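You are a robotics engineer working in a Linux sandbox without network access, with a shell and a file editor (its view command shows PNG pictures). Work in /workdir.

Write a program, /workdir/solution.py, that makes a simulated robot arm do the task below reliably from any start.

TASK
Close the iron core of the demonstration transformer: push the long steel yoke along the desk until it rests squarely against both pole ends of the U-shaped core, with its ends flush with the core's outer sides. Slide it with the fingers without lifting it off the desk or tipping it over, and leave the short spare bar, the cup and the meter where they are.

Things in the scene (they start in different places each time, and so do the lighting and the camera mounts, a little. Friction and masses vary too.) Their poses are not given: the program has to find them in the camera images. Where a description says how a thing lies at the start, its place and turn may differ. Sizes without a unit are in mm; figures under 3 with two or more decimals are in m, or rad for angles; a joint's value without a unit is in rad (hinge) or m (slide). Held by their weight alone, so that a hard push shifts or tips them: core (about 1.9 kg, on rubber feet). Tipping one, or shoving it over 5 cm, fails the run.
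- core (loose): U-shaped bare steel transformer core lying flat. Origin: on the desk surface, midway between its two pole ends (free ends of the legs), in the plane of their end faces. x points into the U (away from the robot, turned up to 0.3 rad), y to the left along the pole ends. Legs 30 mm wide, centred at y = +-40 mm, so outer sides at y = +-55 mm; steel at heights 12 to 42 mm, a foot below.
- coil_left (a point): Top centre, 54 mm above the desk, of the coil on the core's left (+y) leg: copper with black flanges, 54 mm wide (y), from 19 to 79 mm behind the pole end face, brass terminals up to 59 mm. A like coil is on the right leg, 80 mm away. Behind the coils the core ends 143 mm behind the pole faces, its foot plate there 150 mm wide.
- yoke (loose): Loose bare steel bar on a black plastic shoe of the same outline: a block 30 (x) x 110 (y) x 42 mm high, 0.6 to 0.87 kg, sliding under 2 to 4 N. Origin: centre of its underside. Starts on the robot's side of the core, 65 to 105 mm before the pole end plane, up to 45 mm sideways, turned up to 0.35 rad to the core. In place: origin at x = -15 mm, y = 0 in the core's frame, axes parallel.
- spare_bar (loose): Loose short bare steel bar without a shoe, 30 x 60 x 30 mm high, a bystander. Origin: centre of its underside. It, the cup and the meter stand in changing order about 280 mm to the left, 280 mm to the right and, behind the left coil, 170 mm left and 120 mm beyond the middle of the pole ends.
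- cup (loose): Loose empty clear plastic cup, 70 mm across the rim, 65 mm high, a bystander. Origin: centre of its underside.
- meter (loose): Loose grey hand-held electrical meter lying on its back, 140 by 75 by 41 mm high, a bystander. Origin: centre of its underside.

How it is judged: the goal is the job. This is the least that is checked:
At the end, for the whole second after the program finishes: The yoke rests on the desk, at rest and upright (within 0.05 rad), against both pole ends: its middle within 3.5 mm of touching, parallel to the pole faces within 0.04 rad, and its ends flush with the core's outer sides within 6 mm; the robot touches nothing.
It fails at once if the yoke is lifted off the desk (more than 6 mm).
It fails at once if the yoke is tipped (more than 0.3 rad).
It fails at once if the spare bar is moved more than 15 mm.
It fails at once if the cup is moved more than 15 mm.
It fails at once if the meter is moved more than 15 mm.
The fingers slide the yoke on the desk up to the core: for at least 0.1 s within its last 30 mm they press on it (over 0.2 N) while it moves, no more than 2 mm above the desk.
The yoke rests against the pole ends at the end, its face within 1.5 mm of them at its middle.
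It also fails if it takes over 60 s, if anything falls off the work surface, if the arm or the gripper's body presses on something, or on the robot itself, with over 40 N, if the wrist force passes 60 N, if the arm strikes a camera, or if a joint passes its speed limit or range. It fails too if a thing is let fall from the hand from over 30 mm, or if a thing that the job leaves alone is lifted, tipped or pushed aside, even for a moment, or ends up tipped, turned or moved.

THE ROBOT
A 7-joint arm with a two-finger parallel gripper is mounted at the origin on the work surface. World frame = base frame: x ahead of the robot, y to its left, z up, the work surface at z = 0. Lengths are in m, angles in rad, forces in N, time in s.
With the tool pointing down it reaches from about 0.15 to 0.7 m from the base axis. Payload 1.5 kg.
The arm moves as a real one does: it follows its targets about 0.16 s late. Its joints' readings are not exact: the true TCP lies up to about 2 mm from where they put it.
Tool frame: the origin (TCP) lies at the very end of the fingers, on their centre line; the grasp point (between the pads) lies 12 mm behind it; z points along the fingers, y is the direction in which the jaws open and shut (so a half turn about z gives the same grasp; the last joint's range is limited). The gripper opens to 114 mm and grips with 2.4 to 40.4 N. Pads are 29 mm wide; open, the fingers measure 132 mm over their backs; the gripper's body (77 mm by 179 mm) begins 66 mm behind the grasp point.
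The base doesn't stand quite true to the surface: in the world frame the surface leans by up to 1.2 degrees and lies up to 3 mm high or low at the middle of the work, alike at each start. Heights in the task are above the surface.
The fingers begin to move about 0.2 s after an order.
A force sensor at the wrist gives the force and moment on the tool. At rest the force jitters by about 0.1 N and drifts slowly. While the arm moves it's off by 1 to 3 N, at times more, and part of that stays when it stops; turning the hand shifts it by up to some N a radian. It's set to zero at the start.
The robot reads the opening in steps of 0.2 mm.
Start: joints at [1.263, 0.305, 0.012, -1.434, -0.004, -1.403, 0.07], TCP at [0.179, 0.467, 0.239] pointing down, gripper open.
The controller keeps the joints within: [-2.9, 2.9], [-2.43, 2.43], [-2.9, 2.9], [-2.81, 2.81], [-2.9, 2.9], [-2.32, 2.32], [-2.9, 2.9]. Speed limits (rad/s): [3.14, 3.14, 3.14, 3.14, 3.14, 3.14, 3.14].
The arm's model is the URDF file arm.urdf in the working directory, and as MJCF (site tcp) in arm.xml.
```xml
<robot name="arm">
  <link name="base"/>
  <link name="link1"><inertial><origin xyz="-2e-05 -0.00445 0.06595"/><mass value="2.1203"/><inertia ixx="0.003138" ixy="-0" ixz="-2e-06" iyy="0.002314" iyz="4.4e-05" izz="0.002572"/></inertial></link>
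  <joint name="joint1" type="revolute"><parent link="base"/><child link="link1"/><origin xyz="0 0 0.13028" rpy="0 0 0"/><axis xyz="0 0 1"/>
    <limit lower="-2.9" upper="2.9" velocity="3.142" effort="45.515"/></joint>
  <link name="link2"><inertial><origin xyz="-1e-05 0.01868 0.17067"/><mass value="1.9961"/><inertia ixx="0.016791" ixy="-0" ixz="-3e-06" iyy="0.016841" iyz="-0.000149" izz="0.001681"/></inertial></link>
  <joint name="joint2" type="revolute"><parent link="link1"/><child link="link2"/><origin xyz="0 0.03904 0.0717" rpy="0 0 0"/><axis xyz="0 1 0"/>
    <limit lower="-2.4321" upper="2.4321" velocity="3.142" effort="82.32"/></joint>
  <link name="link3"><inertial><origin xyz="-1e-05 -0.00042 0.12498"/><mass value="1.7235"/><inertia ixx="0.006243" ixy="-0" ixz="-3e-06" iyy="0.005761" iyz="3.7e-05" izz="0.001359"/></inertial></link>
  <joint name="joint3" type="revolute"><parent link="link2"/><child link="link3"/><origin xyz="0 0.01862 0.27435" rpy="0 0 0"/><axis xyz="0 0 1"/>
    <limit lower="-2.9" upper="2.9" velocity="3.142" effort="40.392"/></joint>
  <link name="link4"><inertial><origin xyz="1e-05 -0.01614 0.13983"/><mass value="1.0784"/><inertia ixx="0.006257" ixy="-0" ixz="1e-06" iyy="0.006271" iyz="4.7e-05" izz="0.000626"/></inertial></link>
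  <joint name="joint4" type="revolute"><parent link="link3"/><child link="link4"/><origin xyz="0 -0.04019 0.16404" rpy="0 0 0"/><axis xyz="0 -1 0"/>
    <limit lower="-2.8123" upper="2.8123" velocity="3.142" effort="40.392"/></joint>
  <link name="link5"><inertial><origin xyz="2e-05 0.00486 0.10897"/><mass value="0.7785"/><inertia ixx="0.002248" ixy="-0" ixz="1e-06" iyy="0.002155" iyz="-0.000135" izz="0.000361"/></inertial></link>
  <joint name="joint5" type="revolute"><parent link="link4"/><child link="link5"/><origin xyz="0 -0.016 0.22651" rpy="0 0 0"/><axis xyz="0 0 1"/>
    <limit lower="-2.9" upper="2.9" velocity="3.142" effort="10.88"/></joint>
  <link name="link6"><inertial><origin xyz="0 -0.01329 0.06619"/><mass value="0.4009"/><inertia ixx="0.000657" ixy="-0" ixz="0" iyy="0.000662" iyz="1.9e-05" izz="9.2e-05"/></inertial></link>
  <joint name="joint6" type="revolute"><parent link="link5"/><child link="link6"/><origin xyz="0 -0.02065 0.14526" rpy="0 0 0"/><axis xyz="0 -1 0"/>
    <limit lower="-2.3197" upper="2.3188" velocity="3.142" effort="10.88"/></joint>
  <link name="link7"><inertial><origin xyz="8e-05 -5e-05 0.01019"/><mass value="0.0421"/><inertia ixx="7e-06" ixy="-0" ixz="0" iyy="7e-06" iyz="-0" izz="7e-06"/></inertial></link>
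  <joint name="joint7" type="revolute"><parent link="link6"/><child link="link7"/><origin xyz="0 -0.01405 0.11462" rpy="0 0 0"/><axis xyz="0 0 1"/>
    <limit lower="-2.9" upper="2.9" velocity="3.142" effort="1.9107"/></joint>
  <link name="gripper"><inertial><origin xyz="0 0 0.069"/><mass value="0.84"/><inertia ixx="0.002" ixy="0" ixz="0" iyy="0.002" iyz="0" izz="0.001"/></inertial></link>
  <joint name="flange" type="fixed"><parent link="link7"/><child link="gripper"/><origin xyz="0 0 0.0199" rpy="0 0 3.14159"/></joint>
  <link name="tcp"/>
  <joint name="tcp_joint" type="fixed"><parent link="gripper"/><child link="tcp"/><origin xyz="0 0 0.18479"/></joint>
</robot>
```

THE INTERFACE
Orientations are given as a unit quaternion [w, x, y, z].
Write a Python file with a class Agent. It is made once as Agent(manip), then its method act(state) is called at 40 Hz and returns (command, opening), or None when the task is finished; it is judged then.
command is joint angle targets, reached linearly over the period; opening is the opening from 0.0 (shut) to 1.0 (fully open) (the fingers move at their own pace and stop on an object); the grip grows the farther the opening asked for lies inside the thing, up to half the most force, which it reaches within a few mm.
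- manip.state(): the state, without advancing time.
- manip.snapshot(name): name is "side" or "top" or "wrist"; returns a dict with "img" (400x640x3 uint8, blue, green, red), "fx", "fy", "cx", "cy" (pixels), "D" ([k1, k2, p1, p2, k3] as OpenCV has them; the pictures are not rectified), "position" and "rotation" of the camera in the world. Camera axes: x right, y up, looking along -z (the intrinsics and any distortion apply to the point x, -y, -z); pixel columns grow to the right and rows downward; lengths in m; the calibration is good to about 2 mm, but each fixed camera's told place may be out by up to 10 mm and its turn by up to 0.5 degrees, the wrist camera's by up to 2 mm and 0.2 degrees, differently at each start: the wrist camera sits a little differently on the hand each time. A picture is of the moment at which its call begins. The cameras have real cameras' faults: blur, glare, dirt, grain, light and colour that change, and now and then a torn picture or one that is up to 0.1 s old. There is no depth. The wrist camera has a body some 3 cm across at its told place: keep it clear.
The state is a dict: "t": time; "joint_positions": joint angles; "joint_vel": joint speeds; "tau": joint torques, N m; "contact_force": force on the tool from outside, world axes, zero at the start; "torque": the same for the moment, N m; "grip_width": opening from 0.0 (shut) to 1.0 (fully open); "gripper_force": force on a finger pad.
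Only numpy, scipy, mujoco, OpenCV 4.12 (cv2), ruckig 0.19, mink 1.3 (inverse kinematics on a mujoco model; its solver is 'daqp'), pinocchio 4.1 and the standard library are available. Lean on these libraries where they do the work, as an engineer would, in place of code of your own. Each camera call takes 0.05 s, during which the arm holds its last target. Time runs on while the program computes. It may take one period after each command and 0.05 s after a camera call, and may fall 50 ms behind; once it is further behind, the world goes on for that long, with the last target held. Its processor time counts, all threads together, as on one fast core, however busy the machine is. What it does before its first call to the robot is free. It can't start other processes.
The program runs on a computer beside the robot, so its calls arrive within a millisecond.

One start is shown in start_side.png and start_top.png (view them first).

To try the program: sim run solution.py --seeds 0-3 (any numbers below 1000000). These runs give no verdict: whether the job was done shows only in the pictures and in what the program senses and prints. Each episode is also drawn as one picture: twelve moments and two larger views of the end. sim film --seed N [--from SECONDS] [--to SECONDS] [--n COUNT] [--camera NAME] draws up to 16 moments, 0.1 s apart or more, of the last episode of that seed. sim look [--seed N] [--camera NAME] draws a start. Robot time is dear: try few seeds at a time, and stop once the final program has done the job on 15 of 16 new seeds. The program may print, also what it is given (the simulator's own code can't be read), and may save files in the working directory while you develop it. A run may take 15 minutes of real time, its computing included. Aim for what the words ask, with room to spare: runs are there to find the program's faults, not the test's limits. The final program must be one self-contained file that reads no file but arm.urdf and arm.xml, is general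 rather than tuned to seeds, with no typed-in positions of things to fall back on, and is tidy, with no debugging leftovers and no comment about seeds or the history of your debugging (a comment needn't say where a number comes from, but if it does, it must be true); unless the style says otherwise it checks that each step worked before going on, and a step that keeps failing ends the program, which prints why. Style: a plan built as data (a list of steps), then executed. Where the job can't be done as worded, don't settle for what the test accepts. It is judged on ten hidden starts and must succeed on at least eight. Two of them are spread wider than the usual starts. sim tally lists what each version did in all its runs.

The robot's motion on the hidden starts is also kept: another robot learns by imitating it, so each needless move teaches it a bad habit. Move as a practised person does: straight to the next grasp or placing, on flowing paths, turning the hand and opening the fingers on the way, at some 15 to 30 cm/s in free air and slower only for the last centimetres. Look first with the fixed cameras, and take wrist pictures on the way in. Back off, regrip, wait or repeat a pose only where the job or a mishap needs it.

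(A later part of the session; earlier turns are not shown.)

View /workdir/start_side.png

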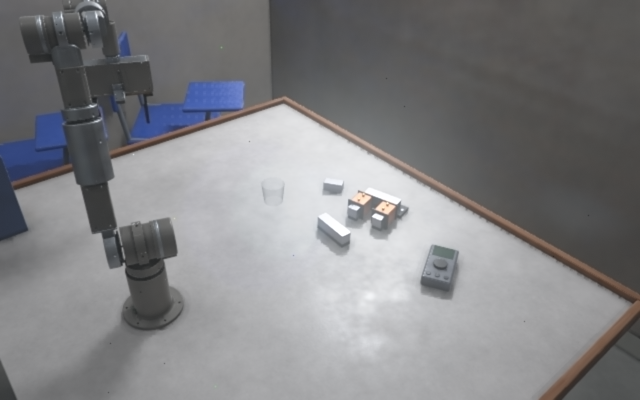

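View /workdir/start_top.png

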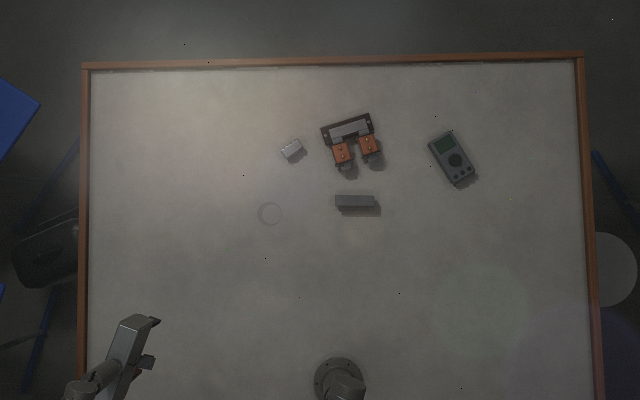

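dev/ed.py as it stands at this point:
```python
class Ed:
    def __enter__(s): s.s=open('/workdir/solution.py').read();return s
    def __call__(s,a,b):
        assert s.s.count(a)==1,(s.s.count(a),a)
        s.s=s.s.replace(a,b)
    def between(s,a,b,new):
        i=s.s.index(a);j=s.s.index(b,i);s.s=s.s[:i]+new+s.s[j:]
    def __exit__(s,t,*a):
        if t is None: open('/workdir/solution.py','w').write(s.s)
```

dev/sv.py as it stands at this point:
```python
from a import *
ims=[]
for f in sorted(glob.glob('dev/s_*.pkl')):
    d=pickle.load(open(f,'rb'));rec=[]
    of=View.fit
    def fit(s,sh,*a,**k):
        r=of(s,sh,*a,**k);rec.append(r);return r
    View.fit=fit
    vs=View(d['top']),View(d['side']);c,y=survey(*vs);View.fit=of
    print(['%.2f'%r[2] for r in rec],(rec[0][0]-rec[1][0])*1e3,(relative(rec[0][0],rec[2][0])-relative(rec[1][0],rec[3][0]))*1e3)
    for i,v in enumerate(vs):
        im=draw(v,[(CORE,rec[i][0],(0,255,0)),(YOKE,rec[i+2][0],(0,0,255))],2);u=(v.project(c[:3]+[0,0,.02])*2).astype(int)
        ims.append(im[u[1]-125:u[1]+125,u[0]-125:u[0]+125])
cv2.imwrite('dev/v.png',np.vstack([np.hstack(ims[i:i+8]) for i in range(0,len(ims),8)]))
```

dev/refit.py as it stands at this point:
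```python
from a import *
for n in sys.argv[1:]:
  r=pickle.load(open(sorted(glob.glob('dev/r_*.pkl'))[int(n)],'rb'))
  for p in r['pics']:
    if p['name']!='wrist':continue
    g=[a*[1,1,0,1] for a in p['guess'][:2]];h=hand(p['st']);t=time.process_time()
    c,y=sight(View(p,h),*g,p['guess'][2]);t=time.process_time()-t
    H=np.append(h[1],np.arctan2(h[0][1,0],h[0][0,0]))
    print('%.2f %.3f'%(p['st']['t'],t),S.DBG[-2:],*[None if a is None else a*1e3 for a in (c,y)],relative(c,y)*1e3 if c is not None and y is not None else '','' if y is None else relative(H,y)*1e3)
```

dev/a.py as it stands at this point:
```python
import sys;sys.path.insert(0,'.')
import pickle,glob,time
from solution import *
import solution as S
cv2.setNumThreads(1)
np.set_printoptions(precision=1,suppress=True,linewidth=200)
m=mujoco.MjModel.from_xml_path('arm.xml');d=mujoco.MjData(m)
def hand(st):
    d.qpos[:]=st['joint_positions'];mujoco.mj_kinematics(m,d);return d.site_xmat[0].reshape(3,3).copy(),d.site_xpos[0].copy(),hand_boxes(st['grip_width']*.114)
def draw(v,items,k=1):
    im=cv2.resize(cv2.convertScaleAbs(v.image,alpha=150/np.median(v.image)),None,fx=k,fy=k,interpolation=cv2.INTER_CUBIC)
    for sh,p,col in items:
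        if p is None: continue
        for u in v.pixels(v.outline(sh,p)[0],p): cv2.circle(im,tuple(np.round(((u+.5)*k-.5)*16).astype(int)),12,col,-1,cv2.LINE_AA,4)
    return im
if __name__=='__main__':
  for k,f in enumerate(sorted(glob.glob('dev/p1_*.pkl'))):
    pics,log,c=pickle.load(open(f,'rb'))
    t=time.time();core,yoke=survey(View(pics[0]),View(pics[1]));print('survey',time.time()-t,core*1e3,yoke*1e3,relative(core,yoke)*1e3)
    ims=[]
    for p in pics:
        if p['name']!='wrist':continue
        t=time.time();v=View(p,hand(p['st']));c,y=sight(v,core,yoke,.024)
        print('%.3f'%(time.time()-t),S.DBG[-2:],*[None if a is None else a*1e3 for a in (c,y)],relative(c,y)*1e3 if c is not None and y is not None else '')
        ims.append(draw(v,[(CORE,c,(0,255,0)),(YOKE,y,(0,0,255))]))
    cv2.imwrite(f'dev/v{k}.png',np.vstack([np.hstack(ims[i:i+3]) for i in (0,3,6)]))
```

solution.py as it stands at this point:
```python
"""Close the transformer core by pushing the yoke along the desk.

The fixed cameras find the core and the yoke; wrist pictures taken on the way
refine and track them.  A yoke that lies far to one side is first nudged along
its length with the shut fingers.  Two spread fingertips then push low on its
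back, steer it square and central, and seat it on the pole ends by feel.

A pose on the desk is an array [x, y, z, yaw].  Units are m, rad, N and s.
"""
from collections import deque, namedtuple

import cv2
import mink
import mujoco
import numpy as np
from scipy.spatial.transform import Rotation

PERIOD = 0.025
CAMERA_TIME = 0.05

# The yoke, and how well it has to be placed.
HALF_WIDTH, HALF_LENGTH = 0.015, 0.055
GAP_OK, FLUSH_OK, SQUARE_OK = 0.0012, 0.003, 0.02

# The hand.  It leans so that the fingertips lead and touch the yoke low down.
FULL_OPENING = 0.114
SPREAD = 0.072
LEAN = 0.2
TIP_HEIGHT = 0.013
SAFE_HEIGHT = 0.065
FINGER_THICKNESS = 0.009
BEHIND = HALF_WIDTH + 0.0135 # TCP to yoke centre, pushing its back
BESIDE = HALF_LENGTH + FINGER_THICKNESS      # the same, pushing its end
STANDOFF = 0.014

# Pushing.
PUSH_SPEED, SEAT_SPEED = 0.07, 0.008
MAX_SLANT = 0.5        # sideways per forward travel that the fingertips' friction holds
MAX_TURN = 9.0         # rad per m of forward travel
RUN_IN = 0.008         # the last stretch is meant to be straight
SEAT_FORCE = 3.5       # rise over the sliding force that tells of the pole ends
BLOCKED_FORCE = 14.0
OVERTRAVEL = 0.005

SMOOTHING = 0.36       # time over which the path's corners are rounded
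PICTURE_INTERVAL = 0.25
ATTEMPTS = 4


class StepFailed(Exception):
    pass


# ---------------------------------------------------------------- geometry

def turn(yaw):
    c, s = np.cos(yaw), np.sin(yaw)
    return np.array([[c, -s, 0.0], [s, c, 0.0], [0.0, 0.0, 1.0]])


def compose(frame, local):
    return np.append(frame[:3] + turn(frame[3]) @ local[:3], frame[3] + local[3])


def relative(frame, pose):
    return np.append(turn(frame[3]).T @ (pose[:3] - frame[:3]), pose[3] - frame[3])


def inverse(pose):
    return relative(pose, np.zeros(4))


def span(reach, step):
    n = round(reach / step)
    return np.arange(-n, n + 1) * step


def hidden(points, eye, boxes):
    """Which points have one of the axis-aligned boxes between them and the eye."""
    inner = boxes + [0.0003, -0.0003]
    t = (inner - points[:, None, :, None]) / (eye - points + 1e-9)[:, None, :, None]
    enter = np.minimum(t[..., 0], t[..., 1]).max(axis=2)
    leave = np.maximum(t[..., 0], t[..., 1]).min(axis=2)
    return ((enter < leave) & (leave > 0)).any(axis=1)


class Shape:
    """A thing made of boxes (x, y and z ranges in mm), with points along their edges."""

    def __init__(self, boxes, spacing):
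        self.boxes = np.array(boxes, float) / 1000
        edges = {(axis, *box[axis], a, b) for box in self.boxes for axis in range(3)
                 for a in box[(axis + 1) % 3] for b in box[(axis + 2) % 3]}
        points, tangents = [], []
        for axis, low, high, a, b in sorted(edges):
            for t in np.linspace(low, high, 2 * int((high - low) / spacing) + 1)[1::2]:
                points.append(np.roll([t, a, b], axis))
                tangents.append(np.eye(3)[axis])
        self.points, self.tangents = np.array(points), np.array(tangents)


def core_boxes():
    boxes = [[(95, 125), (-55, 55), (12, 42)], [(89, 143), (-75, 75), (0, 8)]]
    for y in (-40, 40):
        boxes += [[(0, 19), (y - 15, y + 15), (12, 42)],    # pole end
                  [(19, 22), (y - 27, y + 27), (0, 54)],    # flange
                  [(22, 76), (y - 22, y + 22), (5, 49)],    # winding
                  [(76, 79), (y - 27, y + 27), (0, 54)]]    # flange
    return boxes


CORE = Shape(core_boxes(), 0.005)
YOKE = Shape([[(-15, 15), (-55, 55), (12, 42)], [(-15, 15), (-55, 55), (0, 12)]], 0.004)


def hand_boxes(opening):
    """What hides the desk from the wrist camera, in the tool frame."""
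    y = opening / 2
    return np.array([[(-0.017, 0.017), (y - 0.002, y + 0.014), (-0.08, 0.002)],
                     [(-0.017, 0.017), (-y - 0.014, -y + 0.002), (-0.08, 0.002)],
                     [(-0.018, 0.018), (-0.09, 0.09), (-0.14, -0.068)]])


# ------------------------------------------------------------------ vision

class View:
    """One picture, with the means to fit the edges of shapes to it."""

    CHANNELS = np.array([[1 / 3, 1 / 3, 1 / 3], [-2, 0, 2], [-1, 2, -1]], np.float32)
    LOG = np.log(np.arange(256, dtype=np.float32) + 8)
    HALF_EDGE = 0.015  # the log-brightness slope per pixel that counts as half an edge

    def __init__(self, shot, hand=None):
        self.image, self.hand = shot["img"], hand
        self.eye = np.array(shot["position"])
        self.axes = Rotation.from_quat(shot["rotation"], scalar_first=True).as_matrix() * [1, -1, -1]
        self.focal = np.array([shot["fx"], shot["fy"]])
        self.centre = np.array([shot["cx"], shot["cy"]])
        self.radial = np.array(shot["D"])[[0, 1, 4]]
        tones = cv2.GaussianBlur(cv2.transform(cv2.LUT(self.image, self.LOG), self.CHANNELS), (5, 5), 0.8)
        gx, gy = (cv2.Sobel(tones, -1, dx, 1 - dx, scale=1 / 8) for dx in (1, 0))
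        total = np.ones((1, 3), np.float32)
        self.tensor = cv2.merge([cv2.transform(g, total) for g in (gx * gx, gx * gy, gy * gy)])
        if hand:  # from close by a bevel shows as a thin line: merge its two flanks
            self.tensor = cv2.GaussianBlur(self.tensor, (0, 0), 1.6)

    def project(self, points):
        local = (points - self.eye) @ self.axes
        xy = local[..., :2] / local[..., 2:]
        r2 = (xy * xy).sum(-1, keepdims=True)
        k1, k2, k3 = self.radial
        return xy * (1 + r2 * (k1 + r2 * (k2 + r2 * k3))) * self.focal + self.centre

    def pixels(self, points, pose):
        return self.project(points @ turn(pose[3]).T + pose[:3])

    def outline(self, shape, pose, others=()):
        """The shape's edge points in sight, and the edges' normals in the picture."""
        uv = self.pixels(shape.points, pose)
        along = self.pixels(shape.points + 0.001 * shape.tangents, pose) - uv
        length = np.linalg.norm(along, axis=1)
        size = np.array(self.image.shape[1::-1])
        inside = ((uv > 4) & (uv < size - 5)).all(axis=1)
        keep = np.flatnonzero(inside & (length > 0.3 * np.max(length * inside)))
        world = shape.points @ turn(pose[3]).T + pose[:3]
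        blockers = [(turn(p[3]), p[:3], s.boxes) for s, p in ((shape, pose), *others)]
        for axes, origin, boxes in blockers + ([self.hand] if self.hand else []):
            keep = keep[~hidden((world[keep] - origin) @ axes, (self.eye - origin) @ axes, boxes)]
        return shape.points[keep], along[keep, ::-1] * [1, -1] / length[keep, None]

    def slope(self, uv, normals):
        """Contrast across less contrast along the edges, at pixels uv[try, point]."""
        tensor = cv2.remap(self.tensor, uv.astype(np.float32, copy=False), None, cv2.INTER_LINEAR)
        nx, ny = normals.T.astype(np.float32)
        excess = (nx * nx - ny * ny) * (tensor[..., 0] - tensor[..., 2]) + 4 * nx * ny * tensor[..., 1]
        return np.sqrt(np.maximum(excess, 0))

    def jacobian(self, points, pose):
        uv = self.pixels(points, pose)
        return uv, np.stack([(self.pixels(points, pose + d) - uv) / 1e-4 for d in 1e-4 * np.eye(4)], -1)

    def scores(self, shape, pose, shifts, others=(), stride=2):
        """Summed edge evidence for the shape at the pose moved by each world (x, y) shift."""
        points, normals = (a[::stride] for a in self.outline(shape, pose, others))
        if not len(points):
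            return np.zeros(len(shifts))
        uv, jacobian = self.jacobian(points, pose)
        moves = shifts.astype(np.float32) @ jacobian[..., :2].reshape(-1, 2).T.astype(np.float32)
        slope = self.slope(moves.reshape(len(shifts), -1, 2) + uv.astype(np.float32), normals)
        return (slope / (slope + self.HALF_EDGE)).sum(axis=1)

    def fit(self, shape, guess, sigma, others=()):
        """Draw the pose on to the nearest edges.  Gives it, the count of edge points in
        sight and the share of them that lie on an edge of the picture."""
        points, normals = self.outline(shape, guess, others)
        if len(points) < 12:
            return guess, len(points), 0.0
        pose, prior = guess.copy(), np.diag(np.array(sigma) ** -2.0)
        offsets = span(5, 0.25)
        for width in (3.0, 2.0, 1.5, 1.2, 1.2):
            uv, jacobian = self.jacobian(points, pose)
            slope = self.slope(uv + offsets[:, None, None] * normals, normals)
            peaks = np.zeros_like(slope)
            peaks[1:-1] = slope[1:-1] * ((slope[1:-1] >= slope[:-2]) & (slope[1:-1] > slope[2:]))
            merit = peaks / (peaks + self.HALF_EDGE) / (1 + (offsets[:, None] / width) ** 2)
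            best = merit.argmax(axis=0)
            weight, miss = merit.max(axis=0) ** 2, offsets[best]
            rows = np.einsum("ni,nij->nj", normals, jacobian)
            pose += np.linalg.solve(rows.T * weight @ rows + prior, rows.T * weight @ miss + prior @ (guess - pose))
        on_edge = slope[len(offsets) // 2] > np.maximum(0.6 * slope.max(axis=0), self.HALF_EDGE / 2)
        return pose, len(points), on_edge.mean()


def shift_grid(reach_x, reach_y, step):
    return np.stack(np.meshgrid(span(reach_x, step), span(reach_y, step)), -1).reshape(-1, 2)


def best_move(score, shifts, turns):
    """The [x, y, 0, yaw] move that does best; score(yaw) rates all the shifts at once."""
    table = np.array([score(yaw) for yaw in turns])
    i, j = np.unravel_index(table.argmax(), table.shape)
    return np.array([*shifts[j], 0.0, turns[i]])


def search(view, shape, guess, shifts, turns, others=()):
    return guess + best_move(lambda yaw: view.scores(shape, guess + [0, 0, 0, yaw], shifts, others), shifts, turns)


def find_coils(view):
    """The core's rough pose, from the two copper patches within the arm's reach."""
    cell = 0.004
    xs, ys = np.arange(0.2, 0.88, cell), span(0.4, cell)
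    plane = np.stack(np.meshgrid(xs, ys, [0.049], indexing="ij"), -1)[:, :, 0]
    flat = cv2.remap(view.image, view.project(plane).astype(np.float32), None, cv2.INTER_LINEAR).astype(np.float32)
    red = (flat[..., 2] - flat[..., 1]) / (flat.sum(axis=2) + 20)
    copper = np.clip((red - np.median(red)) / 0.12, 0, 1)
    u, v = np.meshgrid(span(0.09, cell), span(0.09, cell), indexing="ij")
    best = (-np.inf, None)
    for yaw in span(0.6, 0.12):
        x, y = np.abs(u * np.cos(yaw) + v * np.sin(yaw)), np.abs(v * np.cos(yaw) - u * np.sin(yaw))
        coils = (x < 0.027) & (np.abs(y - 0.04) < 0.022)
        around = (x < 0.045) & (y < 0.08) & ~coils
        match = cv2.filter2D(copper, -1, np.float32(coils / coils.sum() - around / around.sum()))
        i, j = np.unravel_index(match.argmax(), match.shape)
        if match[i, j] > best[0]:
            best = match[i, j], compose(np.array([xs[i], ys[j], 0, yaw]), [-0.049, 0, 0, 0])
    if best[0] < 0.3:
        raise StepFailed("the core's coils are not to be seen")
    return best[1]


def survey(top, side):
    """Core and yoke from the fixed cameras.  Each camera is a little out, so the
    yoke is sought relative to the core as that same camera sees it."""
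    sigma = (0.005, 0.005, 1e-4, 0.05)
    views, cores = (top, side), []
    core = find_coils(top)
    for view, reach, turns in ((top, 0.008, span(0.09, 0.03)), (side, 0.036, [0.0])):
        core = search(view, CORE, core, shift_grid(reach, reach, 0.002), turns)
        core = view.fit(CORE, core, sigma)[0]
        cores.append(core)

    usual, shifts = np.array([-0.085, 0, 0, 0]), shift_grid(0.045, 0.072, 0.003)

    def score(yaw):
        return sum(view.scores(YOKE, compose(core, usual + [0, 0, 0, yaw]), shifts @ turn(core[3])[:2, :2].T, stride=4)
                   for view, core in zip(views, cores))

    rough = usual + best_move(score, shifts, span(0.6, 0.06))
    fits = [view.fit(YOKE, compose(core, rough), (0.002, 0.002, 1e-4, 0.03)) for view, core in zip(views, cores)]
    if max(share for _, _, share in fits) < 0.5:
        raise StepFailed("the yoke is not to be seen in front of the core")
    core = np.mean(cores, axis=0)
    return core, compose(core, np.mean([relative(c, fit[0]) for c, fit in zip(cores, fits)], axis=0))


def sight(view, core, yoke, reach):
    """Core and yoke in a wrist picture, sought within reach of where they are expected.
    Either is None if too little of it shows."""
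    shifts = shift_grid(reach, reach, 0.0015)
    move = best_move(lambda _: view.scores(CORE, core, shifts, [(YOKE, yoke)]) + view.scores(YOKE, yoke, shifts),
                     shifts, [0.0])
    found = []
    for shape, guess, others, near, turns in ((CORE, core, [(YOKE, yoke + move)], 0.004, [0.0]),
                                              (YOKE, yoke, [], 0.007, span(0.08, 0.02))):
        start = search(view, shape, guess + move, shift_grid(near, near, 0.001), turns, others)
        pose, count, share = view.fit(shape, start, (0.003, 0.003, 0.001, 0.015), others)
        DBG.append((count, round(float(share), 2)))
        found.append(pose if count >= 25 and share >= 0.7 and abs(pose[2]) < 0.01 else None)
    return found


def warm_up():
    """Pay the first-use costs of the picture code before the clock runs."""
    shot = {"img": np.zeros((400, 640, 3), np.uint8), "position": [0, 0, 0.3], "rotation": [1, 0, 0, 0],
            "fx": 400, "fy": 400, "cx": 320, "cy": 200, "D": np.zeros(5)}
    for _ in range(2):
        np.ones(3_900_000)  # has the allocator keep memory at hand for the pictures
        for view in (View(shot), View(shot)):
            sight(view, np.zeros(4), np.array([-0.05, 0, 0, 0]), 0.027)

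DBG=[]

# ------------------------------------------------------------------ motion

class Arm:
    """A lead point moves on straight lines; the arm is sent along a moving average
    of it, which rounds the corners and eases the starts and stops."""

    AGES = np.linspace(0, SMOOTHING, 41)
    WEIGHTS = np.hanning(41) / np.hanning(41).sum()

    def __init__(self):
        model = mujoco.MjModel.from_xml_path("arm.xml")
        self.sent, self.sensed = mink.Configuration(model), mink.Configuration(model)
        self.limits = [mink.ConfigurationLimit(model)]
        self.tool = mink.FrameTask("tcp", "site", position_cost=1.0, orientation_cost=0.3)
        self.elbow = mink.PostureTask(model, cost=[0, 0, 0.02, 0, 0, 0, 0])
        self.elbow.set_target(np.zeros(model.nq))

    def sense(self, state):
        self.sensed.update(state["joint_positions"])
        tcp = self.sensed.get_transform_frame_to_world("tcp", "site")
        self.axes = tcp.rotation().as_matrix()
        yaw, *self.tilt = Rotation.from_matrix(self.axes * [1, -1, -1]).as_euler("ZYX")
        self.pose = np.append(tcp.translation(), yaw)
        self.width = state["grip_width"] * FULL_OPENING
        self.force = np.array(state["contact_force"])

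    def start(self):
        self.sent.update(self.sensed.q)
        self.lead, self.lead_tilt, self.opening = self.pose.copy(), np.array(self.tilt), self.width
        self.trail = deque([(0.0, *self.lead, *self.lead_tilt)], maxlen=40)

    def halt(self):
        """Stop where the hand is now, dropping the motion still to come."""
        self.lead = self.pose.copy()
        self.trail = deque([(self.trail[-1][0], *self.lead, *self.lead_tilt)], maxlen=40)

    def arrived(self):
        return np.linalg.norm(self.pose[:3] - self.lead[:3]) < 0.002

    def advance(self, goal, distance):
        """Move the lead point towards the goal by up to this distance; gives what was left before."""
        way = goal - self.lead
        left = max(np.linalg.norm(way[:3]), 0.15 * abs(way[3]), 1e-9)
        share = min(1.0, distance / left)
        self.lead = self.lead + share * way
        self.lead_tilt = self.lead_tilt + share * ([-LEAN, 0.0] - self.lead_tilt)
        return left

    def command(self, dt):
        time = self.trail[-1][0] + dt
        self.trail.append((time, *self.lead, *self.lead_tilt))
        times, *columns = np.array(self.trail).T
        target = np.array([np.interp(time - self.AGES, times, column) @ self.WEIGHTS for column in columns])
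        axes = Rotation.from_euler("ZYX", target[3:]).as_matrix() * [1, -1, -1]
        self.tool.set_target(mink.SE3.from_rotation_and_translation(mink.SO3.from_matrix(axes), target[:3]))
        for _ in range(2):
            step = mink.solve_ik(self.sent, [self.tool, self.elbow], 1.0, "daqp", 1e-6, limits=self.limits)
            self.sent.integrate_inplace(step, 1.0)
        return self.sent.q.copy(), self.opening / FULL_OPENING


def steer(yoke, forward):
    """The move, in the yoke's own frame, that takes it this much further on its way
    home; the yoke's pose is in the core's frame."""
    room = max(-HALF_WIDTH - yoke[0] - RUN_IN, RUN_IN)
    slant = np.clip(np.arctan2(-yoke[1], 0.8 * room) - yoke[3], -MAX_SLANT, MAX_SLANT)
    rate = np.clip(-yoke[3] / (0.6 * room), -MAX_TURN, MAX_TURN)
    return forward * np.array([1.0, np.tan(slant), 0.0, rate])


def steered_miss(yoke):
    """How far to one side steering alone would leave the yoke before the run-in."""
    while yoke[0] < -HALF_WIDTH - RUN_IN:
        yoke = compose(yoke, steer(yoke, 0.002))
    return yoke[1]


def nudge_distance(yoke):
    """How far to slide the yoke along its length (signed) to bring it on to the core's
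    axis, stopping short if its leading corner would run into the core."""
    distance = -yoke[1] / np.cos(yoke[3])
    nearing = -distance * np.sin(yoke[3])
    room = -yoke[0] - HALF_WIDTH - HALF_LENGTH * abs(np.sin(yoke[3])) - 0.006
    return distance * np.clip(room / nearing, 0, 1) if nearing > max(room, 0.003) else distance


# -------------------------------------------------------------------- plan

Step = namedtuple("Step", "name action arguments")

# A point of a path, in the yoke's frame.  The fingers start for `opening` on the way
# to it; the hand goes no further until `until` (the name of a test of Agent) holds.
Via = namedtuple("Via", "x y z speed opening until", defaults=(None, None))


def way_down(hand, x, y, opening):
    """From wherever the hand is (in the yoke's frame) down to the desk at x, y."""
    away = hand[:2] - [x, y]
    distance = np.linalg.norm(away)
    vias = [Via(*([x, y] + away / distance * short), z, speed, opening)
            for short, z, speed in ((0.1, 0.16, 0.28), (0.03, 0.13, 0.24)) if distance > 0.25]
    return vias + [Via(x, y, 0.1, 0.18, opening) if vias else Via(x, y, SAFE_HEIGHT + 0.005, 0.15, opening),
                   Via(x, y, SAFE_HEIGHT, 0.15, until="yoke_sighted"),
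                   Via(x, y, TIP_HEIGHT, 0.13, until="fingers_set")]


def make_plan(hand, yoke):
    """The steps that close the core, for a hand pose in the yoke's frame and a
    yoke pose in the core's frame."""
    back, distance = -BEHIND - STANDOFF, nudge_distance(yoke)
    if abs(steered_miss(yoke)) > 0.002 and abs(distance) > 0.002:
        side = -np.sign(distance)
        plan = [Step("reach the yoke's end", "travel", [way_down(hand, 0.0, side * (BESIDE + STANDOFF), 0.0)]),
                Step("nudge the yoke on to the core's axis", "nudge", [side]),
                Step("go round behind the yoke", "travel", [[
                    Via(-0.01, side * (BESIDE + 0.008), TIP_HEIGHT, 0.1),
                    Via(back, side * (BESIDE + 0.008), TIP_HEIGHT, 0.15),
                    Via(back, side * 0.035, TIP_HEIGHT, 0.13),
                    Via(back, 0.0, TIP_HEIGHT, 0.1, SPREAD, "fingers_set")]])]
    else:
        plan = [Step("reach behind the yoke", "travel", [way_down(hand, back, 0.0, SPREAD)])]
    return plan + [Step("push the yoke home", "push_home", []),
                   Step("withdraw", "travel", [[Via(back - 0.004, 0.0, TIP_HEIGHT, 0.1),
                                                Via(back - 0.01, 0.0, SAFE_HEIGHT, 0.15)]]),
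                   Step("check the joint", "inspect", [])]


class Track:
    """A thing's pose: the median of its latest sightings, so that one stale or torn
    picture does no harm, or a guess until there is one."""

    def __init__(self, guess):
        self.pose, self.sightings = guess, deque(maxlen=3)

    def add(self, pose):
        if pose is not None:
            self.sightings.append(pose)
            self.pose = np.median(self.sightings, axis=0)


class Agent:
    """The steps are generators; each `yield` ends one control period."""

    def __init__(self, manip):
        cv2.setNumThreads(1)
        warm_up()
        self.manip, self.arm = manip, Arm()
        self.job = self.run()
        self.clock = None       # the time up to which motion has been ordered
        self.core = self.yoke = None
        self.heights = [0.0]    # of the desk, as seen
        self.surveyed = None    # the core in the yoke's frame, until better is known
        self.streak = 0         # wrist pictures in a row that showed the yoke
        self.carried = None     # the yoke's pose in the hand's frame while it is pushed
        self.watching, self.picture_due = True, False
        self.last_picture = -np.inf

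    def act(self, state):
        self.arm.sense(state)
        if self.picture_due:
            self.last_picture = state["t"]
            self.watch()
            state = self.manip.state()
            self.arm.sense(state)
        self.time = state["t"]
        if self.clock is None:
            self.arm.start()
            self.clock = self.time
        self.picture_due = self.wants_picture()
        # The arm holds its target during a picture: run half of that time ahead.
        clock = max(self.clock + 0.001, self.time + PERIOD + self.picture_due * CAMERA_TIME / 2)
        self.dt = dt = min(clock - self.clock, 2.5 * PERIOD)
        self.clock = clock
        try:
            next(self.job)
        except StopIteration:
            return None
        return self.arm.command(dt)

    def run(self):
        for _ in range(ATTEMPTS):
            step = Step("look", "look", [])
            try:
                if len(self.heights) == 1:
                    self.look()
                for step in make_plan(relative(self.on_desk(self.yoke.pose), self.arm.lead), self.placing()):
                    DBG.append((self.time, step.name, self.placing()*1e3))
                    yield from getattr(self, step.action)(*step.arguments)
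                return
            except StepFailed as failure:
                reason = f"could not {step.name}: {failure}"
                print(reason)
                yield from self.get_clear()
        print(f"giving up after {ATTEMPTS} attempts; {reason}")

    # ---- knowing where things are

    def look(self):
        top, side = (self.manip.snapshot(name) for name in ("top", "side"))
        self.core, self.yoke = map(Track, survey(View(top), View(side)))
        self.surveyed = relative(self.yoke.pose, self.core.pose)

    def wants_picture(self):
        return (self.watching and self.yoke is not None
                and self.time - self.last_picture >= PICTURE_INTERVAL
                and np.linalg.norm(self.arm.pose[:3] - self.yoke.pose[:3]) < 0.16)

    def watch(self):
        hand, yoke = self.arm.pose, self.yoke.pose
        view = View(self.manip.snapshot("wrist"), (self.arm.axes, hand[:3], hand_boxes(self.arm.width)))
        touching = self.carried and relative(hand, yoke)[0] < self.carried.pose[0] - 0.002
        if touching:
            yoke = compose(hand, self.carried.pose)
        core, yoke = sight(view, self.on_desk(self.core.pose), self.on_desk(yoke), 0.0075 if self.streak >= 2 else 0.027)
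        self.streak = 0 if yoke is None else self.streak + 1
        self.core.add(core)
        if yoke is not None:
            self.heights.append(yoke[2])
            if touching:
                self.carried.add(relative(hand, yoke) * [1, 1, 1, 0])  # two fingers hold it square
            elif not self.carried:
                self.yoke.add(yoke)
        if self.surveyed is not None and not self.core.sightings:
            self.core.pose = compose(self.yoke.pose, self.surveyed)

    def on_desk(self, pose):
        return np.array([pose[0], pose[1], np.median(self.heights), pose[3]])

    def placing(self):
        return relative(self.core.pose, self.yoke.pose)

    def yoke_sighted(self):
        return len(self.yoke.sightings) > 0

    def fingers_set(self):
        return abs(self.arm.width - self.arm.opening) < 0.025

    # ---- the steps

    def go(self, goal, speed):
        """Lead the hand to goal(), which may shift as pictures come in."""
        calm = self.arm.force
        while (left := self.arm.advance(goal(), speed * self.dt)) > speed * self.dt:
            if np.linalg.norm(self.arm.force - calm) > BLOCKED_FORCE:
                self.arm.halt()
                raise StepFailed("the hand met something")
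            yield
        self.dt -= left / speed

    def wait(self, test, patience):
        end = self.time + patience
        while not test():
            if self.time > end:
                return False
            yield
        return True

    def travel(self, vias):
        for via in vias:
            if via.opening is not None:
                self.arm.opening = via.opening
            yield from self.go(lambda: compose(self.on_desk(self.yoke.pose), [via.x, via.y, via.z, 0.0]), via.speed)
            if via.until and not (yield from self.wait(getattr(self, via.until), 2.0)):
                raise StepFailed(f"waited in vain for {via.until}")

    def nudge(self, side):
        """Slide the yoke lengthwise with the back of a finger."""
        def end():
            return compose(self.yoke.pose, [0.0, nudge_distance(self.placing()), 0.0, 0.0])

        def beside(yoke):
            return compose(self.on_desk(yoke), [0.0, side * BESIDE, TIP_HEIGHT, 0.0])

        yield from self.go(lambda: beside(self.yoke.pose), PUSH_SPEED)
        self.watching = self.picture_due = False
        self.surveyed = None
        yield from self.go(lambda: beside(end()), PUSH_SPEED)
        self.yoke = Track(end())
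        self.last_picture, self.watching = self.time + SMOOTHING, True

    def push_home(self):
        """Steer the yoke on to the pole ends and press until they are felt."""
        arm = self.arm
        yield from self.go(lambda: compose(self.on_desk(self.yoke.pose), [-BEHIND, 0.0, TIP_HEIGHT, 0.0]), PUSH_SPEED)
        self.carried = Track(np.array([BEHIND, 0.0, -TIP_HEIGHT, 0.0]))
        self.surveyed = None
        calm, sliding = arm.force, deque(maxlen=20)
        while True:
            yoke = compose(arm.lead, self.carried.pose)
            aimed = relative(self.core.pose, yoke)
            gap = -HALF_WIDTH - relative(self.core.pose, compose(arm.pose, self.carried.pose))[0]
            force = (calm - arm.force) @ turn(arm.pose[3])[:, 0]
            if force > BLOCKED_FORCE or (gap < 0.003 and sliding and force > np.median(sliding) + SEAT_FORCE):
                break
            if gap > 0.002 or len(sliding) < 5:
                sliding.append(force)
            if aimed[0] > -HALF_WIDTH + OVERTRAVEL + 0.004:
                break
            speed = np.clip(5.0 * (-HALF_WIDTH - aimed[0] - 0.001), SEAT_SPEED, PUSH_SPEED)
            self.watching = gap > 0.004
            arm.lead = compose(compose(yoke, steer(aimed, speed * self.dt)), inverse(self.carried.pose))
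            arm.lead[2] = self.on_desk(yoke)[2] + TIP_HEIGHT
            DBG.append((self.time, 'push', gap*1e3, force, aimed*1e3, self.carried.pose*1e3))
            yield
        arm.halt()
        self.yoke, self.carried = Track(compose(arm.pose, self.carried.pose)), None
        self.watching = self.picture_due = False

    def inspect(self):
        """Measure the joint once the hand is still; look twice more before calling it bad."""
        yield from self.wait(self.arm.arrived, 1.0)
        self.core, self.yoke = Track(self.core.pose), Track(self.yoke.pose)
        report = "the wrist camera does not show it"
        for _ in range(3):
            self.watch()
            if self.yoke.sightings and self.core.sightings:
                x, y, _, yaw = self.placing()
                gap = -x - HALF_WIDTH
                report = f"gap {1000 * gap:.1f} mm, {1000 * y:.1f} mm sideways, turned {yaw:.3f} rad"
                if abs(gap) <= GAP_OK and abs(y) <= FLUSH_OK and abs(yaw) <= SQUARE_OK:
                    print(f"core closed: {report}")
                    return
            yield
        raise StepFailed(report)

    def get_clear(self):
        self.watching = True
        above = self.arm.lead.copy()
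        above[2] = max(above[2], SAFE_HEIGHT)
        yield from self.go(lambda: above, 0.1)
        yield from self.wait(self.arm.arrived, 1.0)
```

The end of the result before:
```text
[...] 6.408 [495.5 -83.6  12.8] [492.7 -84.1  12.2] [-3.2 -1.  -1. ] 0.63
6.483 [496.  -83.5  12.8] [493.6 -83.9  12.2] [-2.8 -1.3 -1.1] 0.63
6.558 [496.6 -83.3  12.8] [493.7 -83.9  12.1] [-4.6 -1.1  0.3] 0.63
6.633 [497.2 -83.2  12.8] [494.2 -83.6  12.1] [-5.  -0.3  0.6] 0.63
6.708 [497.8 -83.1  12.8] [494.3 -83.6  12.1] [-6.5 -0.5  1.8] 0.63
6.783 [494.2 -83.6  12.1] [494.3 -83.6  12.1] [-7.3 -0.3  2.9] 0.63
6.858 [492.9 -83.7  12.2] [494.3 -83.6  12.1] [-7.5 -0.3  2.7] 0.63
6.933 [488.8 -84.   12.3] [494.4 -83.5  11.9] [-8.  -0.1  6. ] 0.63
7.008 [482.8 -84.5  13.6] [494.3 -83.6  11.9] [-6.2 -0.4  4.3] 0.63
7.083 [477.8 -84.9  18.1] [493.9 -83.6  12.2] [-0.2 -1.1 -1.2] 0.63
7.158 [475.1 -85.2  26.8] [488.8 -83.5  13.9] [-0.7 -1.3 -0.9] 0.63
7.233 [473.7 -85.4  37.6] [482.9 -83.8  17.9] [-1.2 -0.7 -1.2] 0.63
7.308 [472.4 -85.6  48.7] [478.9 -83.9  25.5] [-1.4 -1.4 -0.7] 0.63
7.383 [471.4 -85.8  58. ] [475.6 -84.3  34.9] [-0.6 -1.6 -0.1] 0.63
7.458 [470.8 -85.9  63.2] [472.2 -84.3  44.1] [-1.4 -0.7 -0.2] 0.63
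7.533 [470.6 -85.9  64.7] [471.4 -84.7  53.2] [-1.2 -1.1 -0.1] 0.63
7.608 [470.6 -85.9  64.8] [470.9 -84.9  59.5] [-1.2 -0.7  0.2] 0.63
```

```bash
cd /workdir/dev; python - <<'E'
from ed import Ed
with Ed() as r:
    # balanced edge weights
    r('''"""The shape's edge points in sight, and the edges' normals in the picture."""''',
      '''"""The shape's edge points in sight, the edges' normals in the picture, and weights
        that give its few end edges as much say as its many long ones."""''')
    r("        return shape.points[keep], along[keep, ::-1] * [1, -1] / length[keep, None]\n",
"""        counts = np.maximum(shape.tangents[keep].sum(axis=0), 10)
        counts[2] = counts.max()
        weights = shape.tangents[keep] @ (len(keep) / 2 / counts)
        return shape.points[keep], along[keep, ::-1] * [1, -1] / length[keep, None], weights
""")
    r("points, normals = (a[::stride]","points, normals, weights = (a[::stride]")
    r("return (slope / (slope + self.HALF_EDGE)).sum(axis=1)","return slope / (slope + self.HALF_EDGE) @ weights.astype(np.float32)")
    r("points, normals = self.outline(shape, guess, others)","points, normals, say = self.outline(shape, guess, others)")
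    r("on_edge.mean()","np.average(on_edge, weights=say)")
    r("(side, 0.036,","(side, 0.042,")
    r.between("    found = []\n","def warm_up",'''    found = []
    for shape, guess, others, near, turns, least in (
            (CORE, core, [(YOKE, yoke + move)], 0.0045, [0.0], 0.62),
            (YOKE, yoke, [], min(reach, 0.018), span(0.09, 0.03), 0.7)):
        start = search(view, shape, guess + move, shift_grid(near, near, 0.0015), turns, others)
        pose, count, share = view.fit(shape, start, (0.003, 0.003, 0.001, 0.015), others)
        found.append(pose if count >= 25 and share >= least and abs(pose[2]) < 0.01 else None)
    return found


''')
    r("\nDBG=[]\n","\n")
    r("                    DBG.append((self.time, step.name, self.placing()*1e3))\n","")
    r("            DBG.append((self.time, 'push', gap*1e3, force, aimed*1e3, self.carried.pose*1e3))\n","")
    r("SAFE_HEIGHT = 0.065","SAFE_HEIGHT = 0.06")
    r.between("MAX_SLANT =","MAX_TURN","""PLANNED_SLANT = 0.5    # rad off straight ahead that a push is planned to go at most
MAX_SLANT = 0.62       # and may go, to make up for slip
""")
    r("def steer(yoke, forward):","def steer(yoke, forward, max_slant):")
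    r("-MAX_SLANT, MAX_SLANT","-max_slant, max_slant")
    r("steer(yoke, 0.002)","steer(yoke, 0.002, PLANNED_SLANT)")
    r("steer(aimed, speed * self.dt)","steer(aimed, speed * self.dt, MAX_SLANT)")
    r("OVERTRAVEL = 0.005","OVERTRAVEL = 0.009     # the arm gives about 1 mm for 2 N, so it is sent past the contact")
    r("PICTURE_INTERVAL = 0.25","PICTURE_INTERVAL = 0.22")
    r.between("Step = namedtuple","class Track",'''Step = namedtuple("Step", "name action arguments", defaults=((),))

# A point of a path, in the yoke's frame.  The fingers start for `opening` on the way to it.
# The hand goes on from a `gate` only when the yoke's place is sure and the fingers are set.
Via = namedtuple("Via", "x y z speed opening gate", defaults=(None, False))


def way_down(hand, x, y, opening):
    """From wherever the hand is (in the yoke's frame) down to the desk at x, y."""
    away = hand[:2] - [x, y]
    distance = np.linalg.norm(away)
    if distance > 0.25:
        arc = [Via(*([x, y] + away / distance * short), z, speed, opening)
               for short, z, speed in ((0.1, 0.17, 0.28), (0.03, 0.14, 0.21), (0.0, 0.105, 0.16))]
    else:
        arc = [Via(x, y, SAFE_HEIGHT + 0.005, 0.15, opening)]
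    return arc + [Via(x, y, SAFE_HEIGHT, 0.15, gate=True), Via(x, y, TIP_HEIGHT, 0.13)]


def make_plan(hand, yoke):
    """The steps that close the core, for a hand pose in the yoke's frame and a
    yoke pose in the core's frame."""
    back = -BEHIND - STANDOFF
    if needs_nudge(yoke, 0.002):
        side = -np.sign(nudge_distance(yoke))
        way_round = [Via(-0.003, side * (BESIDE + 0.01), TIP_HEIGHT, 0.07),
                     Via(back, side * (BESIDE + 0.01), TIP_HEIGHT, 0.14),
                     Via(back, side * (BESIDE - 0.004), TIP_HEIGHT, 0.13),
                     Via(back, 0.0, TIP_HEIGHT, 0.1, SPREAD, gate=True)]
        approach = [Step("reach the yoke's end", "travel", [way_down(hand, 0.0, side * (BESIDE + STANDOFF), 0.0)]),
                    Step("nudge the yoke on to the core's axis", "nudge", [side]),
                    Step("go round behind the yoke", "travel", [way_round]),
                    Step("confirm the nudge", "check_nudge")]
    else:
        approach = [Step("reach behind the yoke", "travel", [way_down(hand, back, 0.0, SPREAD)])]
    way_out = [Via(back - 0.004, 0.0, TIP_HEIGHT, 0.1), Via(back - 0.01, 0.0, SAFE_HEIGHT, 0.15)]
    return approach + [Step("push the yoke home", "push_home"),
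                       Step("withdraw", "travel", [way_out]),
                       Step("confirm the joint", "check_joint")]


''')
    r("\n\n# -------------------------------------------------------------------- plan",'''

def needs_nudge(yoke, tolerance):
    return min(abs(steered_miss(yoke)), abs(nudge_distance(yoke))) > tolerance


# -------------------------------------------------------------------- plan''')
    r("            self.pose = np.median(self.sightings, axis=0)\n",'''            self.pose = np.median(self.sightings, axis=0)

    def sure(self):
        """Whether two sightings bear the pose out."""
        return sum(np.linalg.norm(seen[:2] - self.pose[:2]) < 0.004 for seen in self.sightings) >= 2
''')
    r("< 0.16)","< 0.175)")
    r("        self.streak = 0         # wrist pictures in a row that showed the yoke\n","        self.tracking = False   # whether the yoke will be close to where it is expected\n")
    r("0.0075 if self.streak >= 2 else 0.027)\n        self.streak = 0 if yoke is None else self.streak + 1\n","0.0075 if self.tracking else 0.027)\n")
    r("""        if self.surveyed is not None and not self.core.sightings:
            self.core.pose = compose(self.yoke.pose, self.surveyed)
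""","""        self.tracking = yoke is not None and self.yoke.sure()
        if self.surveyed is not None and not self.core.sightings:
            self.core.pose = compose(self.yoke.pose, self.surveyed)
        elif self.surveyed is not None and not self.yoke.sightings:
            self.yoke.pose = compose(self.core.pose, inverse(self.surveyed))
""")
    r.between("    def yoke_sighted","    # ---- the steps","")
    r.between("            if via.until","    def nudge(",'''            if via.gate and not (yield from self.wait(self.yoke.sure, 2.0)):
                raise StepFailed("the wrist camera does not show the yoke")
            if via.gate and not (yield from self.wait(self.arm.fingers_set, 2.0)):
                raise StepFailed("the fingers do not move")

''')
    r("    def arrived(self):","""    def fingers_set(self):
        return abs(self.width - self.opening) < 0.025

    def arrived(self):""")
    r("""        self.yoke = Track(end())
""","""        self.yoke, self.tracking = Track(end()), False
""")
    r("    def push_home(self):",'''    def check_nudge(self):
        if needs_nudge(self.placing(), 0.008):
            raise StepFailed(f"the yoke is still {1000 * self.placing()[1]:.0f} mm to one side")
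        yield

    def push_home(self):''')
    r.between("        calm, sliding =","    def inspect",'''        calm, sliding = arm.force, deque(maxlen=20)
        while True:
            yoke = compose(arm.lead, self.carried.pose)
            aimed = relative(self.core.pose, yoke)
            gap = -HALF_WIDTH - relative(self.core.pose, compose(arm.pose, self.carried.pose))[0]
            force = (calm - arm.force) @ turn(arm.pose[3])[:, 0]
            if gap > 0.002 or len(sliding) < 5:
                sliding.append(force)
            seated = gap < 0.005 and force > np.median(sliding) + SEAT_FORCE
            if seated or force > BLOCKED_FORCE or aimed[0] > OVERTRAVEL - HALF_WIDTH:
                break
            self.watching = gap > 0.004
            speed = np.clip(5.0 * (-HALF_WIDTH - aimed[0] - 0.001), SEAT_SPEED, PUSH_SPEED)
            arm.lead = compose(compose(yoke, steer(aimed, speed * self.dt, MAX_SLANT)), inverse(self.carried.pose))
            arm.lead[2] = self.on_desk(yoke)[2] + TIP_HEIGHT
            yield
        arm.halt()
        self.yoke, self.carried = Track(compose(arm.pose, self.carried.pose)), None
        self.watching = self.picture_due = False
        if not seated:
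            raise StepFailed(f"it stopped {1000 * gap:.0f} mm from the pole ends, at {force:.0f} N")

''')
    r("def inspect(self)","def check_joint(self)")
    r.s=r.s[:r.s.index("    def get_clear")]+'''    def get_clear(self):
        """After a failed step: ease away from the yoke if beside it, then rise above it."""
        if self.yoke is None:
            return
        self.watching, self.tracking = True, False
        height = self.on_desk(self.yoke.pose)[2] + SAFE_HEIGHT
        clear = self.arm.lead.copy()
        if clear[2] < height - 0.03:
            away = clear[:2] - self.yoke.pose[:2]
            clear[:2] += STANDOFF * away / np.linalg.norm(away)
            yield from self.go(lambda: clear, 0.07, guarded=False)
        clear[2] = max(clear[2], height)
        yield from self.go(lambda: clear, 0.12, guarded=False)
        yield from self.wait(self.arm.arrived, 1.0)
'''
    r("def go(self, goal, speed):","def go(self, goal, speed, guarded=True):")
    r("if np.linalg.norm(self.arm.force - calm) > BLOCKED_FORCE:","if guarded and np.linalg.norm(self.arm.force - calm) > BLOCKED_FORCE:")
    r('Step("look", "look", [])','Step("find the core and the yoke", "look")')
E
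cd ..; cat > dev/hook.txt <<'E'

DBG=[]
_fit=View.fit
def _f(s,*a,**k):
    r=_fit(s,*a,**k);DBG.append((r[1],round(float(r[2]),2)));return r
View.fit=_f
E
python - <<'E'
s=open('dev/wrap.txt').read()
s=open('dev/hook.txt').read()+s+'''
def _hk(n):
    f=getattr(_A,n)
    def g(s,*a):
        DBG.append((s.time,n,s.placing()*1e3));return f(s,*a)
    setattr(Agent,n,g)
for _n in ('travel','nudge','check_nudge','push_home','check_joint'): _hk(_n)
'''
open('dev/wrap.txt','w').write(s)
s=open('dev/a.py').read().replace("cv2.setNumThreads(1)","cv2.setNumThreads(1);exec(open('dev/hook.txt').read(),S.__dict__)")
open('dev/a.py','w').write(s)
E
export OMP_NUM_THREADS=1; python dev/sv.py; python dev/refit.py -3 -4 -1
```

```text
['0.81', '0.68', '0.97', '0.71'] [ -0.7 -12.7   0.  -11.5] [-0.  -0.3 -0.  -4.4]
['0.74', '0.63', '0.96', '0.85'] [  6.2 -12.4   0.   -4.4] [  0.8   1.1  -0.  -13.4]
['0.78', '0.73', '0.96', '0.73'] [ 24.6  -2.5   0.  -15.8] [ -0.7   1.8   0.  -10.5]
['0.78', '0.71', '0.92', '0.73'] [  7.1  12.9   0.  -11.5] [-2.7 -2.4 -0.  -3.3]
['0.74', '0.61', '0.90', '0.81'] [-19.4 -11.6   0.   -1. ] [ 1.1 -0.4 -0.  15. ]
['0.77', '0.67', '0.84', '0.73'] [ 17.8   1.    0.  -10.6] [-0.4 -2.8 -0.  -5.2]
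['0.74', '0.65', '0.88', '0.86'] [22.7 12.9  0.  -4.4] [-0.4  1.2 -0.  -4.4]
['0.74', '0.73', '0.87', '0.64'] [ 6.2 10.5  0.  -7.4] [ -0.5  -0.    0.  -20.5]
['0.76', '0.66', '0.87', '0.79'] [-15.6 -11.9   0.   -9.1] [ 1.3 -1.8  0.  -1.3]
['0.76', '0.60', '0.81', '0.49'] [11.2 13.5  0.  -2.6] [ 1.5 -0.  -0.  14.6]
['0.75', '0.63', '0.59', '0.75'] [ -8.3   8.7   0.  -14.6] [-0.7  0.7  0.   6.6]
['0.85', '0.64', '0.98', '0.81'] [  0.1 -11.4  -0.   -1.6] [ 1.  -0.4  0.  -9.4]
['0.77', '0.64', '0.97', '0.62'] [ 4.2  4.8 -0.   6.2] [ 2.8 -1.5 -0.  -3.4]
['0.78', '0.69', '0.93', '0.79'] [ 1.7 -2.2  0.  -7.5] [ -3.2  -2.2  -0.  -14.9]
['0.77', '0.69', '0.97', '0.75'] [24.  21.1  0.   1.1] [-0.1  2.1  0.  -4.2]
['0.72', '0.68', '0.95', '0.79'] [-0.3 -6.6  0.  -9.1] [0.8 0.5 0.  1.7]
2.32 0.037 [(202, 0.63), (71, 0.61)] [ 593.7   86.3    0.1 -268.6] None  
2.59 0.031 [(220, 0.65), (147, 0.93)] [ 596.5   85.    -0.8 -275. ] [ 509.1   76.     0.1 -369. ] [-81.6 -32.4   0.9 -94. ] [  21.    82.5 -111.1   25.5]
2.87 0.032 [(206, 0.72), (146, 0.71)] [ 595.    87.1   -0.5 -274.8] [ 507.7   76.9    0.5 -345.8] [-81.3 -33.5   1.1 -71. ] [  9.6  88.1 -74.6  46. ]
3.14 0.031 [(170, 0.65), (147, 0.86)] [ 595.1   87.1   -0.4 -272.3] [ 505.8   77.1   -0.4 -384.5] [ -83.3  -33.6    0.1 -112.1] [  2.1  90.7 -43.1   3.3]
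4.64 0.026 [(66, 0.62), (132, 0.99)] None [ 520.2  109.6    0.6 -401.8]  [ 32.8  65.5 -11.7 -26.7]
4.92 0.022 [(29, 0.73), (71, 0.67)] [ 594.4   85.3    0.  -268. ] None  
5.19 0.017 [(27, 0.73), (72, 0.73)] [ 594.8   87.4    0.1 -269.5] [ 518.7  114.3   -1.7 -413.2] [ -80.5    5.7   -1.8 -143.7] [ 38.6  14.9 -15.2 -19.3]
5.47 0.018 [(15, 0.93), (70, 0.99)] None [ 517.2  110.9   -0.8 -414.8]  [ 41.9   0.1 -13.8 -11.7]
5.74 0.018 [(52, 0.83), (71, 0.65)] [ 593.9   86.7    0.  -275.1] None  
6.02 0.020 [(100, 0.87), (130, 0.98)] [ 593.9   87.1    0.1 -281.3] [ 527.8  109.2   -0.8 -360.1] [-69.7   2.9  -0.9 -78.9] [ 28.8   0.4 -13.    3.4]
6.29 0.022 [(160, 0.76), (131, 0.98)] [ 593.3   87.4   -0.1 -274.1] [ 545.9  103.9   -0.7 -306.8] [-50.    3.1  -0.5 -32.8] [ 28.6   0.5 -12.8   0.7]
6.57 0.022 [(157, 0.73), (131, 0.98)] [ 593.5   86.7    0.6 -266.3] [ 564.8   97.1   -0.6 -262.8] [-30.5   2.5  -1.2   3.6] [ 28.8   0.5 -12.9   6.6]
6.84 0.022 [(170, 0.79), (130, 0.99)] [ 594.2   86.7    0.5 -266.8] [ 575.5   92.7   -0.5 -265.2] [-19.6   0.9  -1.    1.6] [ 29.1   0.6 -12.8   5.8]
8.37 0.021 [(173, 0.76), (71, 1.0)] [ 593.9   86.9    0.8 -266.3] [ 579.5   91.5   -1.3 -268.9] [-15.1   0.7  -2.1  -2.6] [ 52.8   1.9 -64.    6. ]
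2.41 0.037 [(326, 0.7), (148, 0.83)] [539.3 -75.1   0.6 167.9] [455.6 -48.   -0.2 467.1] [-78.   40.6  -0.8 299.2] [   2.2 -100.6 -119.2    2.7]
2.68 0.032 [(219, 0.7), (138, 0.95)] [538.9 -74.5   0.8 163.1] [456.8 -50.   -0.1 462.5] [-77.   37.5  -0.8 299.4] [  1.6 -84.9 -81.8  -2.8]
2.96 0.022 [(137, 0.71), (135, 0.92)] [539.2 -74.7   0.4 165.5] [456.1 -49.9  -0.4 457.2] [-77.9  38.1  -0.8 291.7] [  0.  -80.4 -47.3  -9.5]
4.28 0.020 [(67, 0.65), (81, 0.97)] [539.1 -74.5   0.2 146.4] [476.6 -82.1   0.  548.4] [-63.    1.5  -0.2 402. ] [ 39.5 -64.7 -11.8  89.9]
4.56 0.019 [(56, 0.73), (84, 0.68)] [540.3 -76.7  -0.  178.4] None  
4.83 0.018 [(75, 0.88), (70, 0.79)] [539.8 -74.6   1.1 174.6] [476.7 -83.3  -0.3 524.8] [-63.6   2.4  -1.4 350.2] [ 46.2 -12.7 -14.   25.4]
5.11 0.026 [(91, 0.88), (70, 0.96)] [539.1 -74.7   1.  185.1] [476.4 -82.5   0.4 519.7] [-63.1   3.8  -0.6 334.7] [ 44.6   0.4 -13.   -4. ]
5.38 0.020 [(130, 0.73), (70, 0.96)] [539.1 -74.    1.2 178.2] [476.4 -82.3   1.  518.3] [-63.2   2.9  -0.1 340.2] [ 35.1   2.1 -11.9   2.9]
5.66 0.021 [(147, 0.8), (130, 0.96)] [537.9 -73.6   1.8 177.1] [486.6 -81.3  -0.  412.4] [-51.9   1.5  -1.8 235.3] [ 29.2   2.3 -12.1   9.1]
5.93 0.021 [(155, 0.84), (130, 0.89)] [537.7 -74.1   1.6 175.6] [506.3 -78.4  -1.5 244.2] [-31.7   1.3  -3.1  68.6] [ 28.6   1.6 -13.6   4.1]
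6.21 0.022 [(168, 0.87), (130, 0.89)] [538.1 -73.9   1.9 169.8] [517.2 -77.4  -0.9 189. ] [-21.2   0.   -2.8  19.2] [ 28.8   1.7 -13.    3.5]
7.71 0.021 [(165, 0.81), (71, 0.97)] [538.  -73.9   1.6 169.6] [522.8 -76.3   0.4 165. ] [-15.4   0.2  -1.2  -4.6] [ 53.   -0.1 -62.7  -6. ]
2.27 0.027 [(135, 0.68), (129, 0.74)] [519.   43.9  -0.2  18.3] [427.5   9.3  -0.3 340.2] [-92.1 -32.9  -0.1 321.9] [  54.6  -31.7 -139.1   -9.1]
2.55 0.022 [(76, 0.87), (68, 1.0)] [519.2  42.4  -0.1  22.7] [430.3   1.   -0.2 354.7] [-89.9 -39.4  -0.1 332. ] [  51.5   -1.3 -106.9    2.7]
2.83 0.018 [(44, 0.53), (70, 0.96)] None [430.2   2.5  -0.4 351.9]  [ 45.8  -3.5 -71.4   4.4]
3.10 0.017 [(15, 0.93), (70, 0.99)] None [430.3   2.    0.1 355.1]  [ 43.2  -5.6 -35.6   8.6]
3.38 0.017 [(14, 0.93), (71, 0.95)] None [430.8   2.    0.8 354.7]  [ 37.3  -1.9 -13.4   8.7]
3.65 0.019 [(39, 0.98), (131, 1.0)] [518.5  42.3  -0.2  17. ] [438.1   4.5   0.7 249.6] [-81.1 -36.4   0.9 232.6] [ 29.3  -2.3 -11.6   0.1]
3.92 0.022 [(112, 0.78), (131, 0.99)] [519.   41.6   0.8  39.2] [455.7  15.5   0.7 124.6] [-64.3 -23.6  -0.1  85.3] [ 29.2  -2.4 -11.6  -1.1]
4.20 0.022 [(160, 0.67), (131, 1.0)] [520.9  42.    1.1  25. ] [473.4  27.3   0.1  46.1] [-47.8 -13.5  -1.1  21.2] [ 29.   -2.7 -12.1  -0.1]
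4.47 0.022 [(156, 0.79), (131, 0.99)] [518.1  41.6   0.5  22.4] [491.5  38.   -0.1  26.5] [-26.8  -3.   -0.6   4.1] [ 28.9  -2.9 -12.4   6.3]
4.75 0.022 [(174, 0.89), (131, 0.99)] [518.5  41.9   0.7  13.9] [500.3  40.1   0.6  20.6] [-18.2  -1.5  -0.1   6.7] [ 29.4  -3.2 -12.    1.8]
6.17 0.021 [(172, 0.83), (71, 0.97)] [518.3  41.8   0.4  19.3] [503.2  40.6   0.1  16.3] [-15.1  -0.9  -0.2  -3. ] [ 52.9  -0.1 -63.1  -1. ]
```

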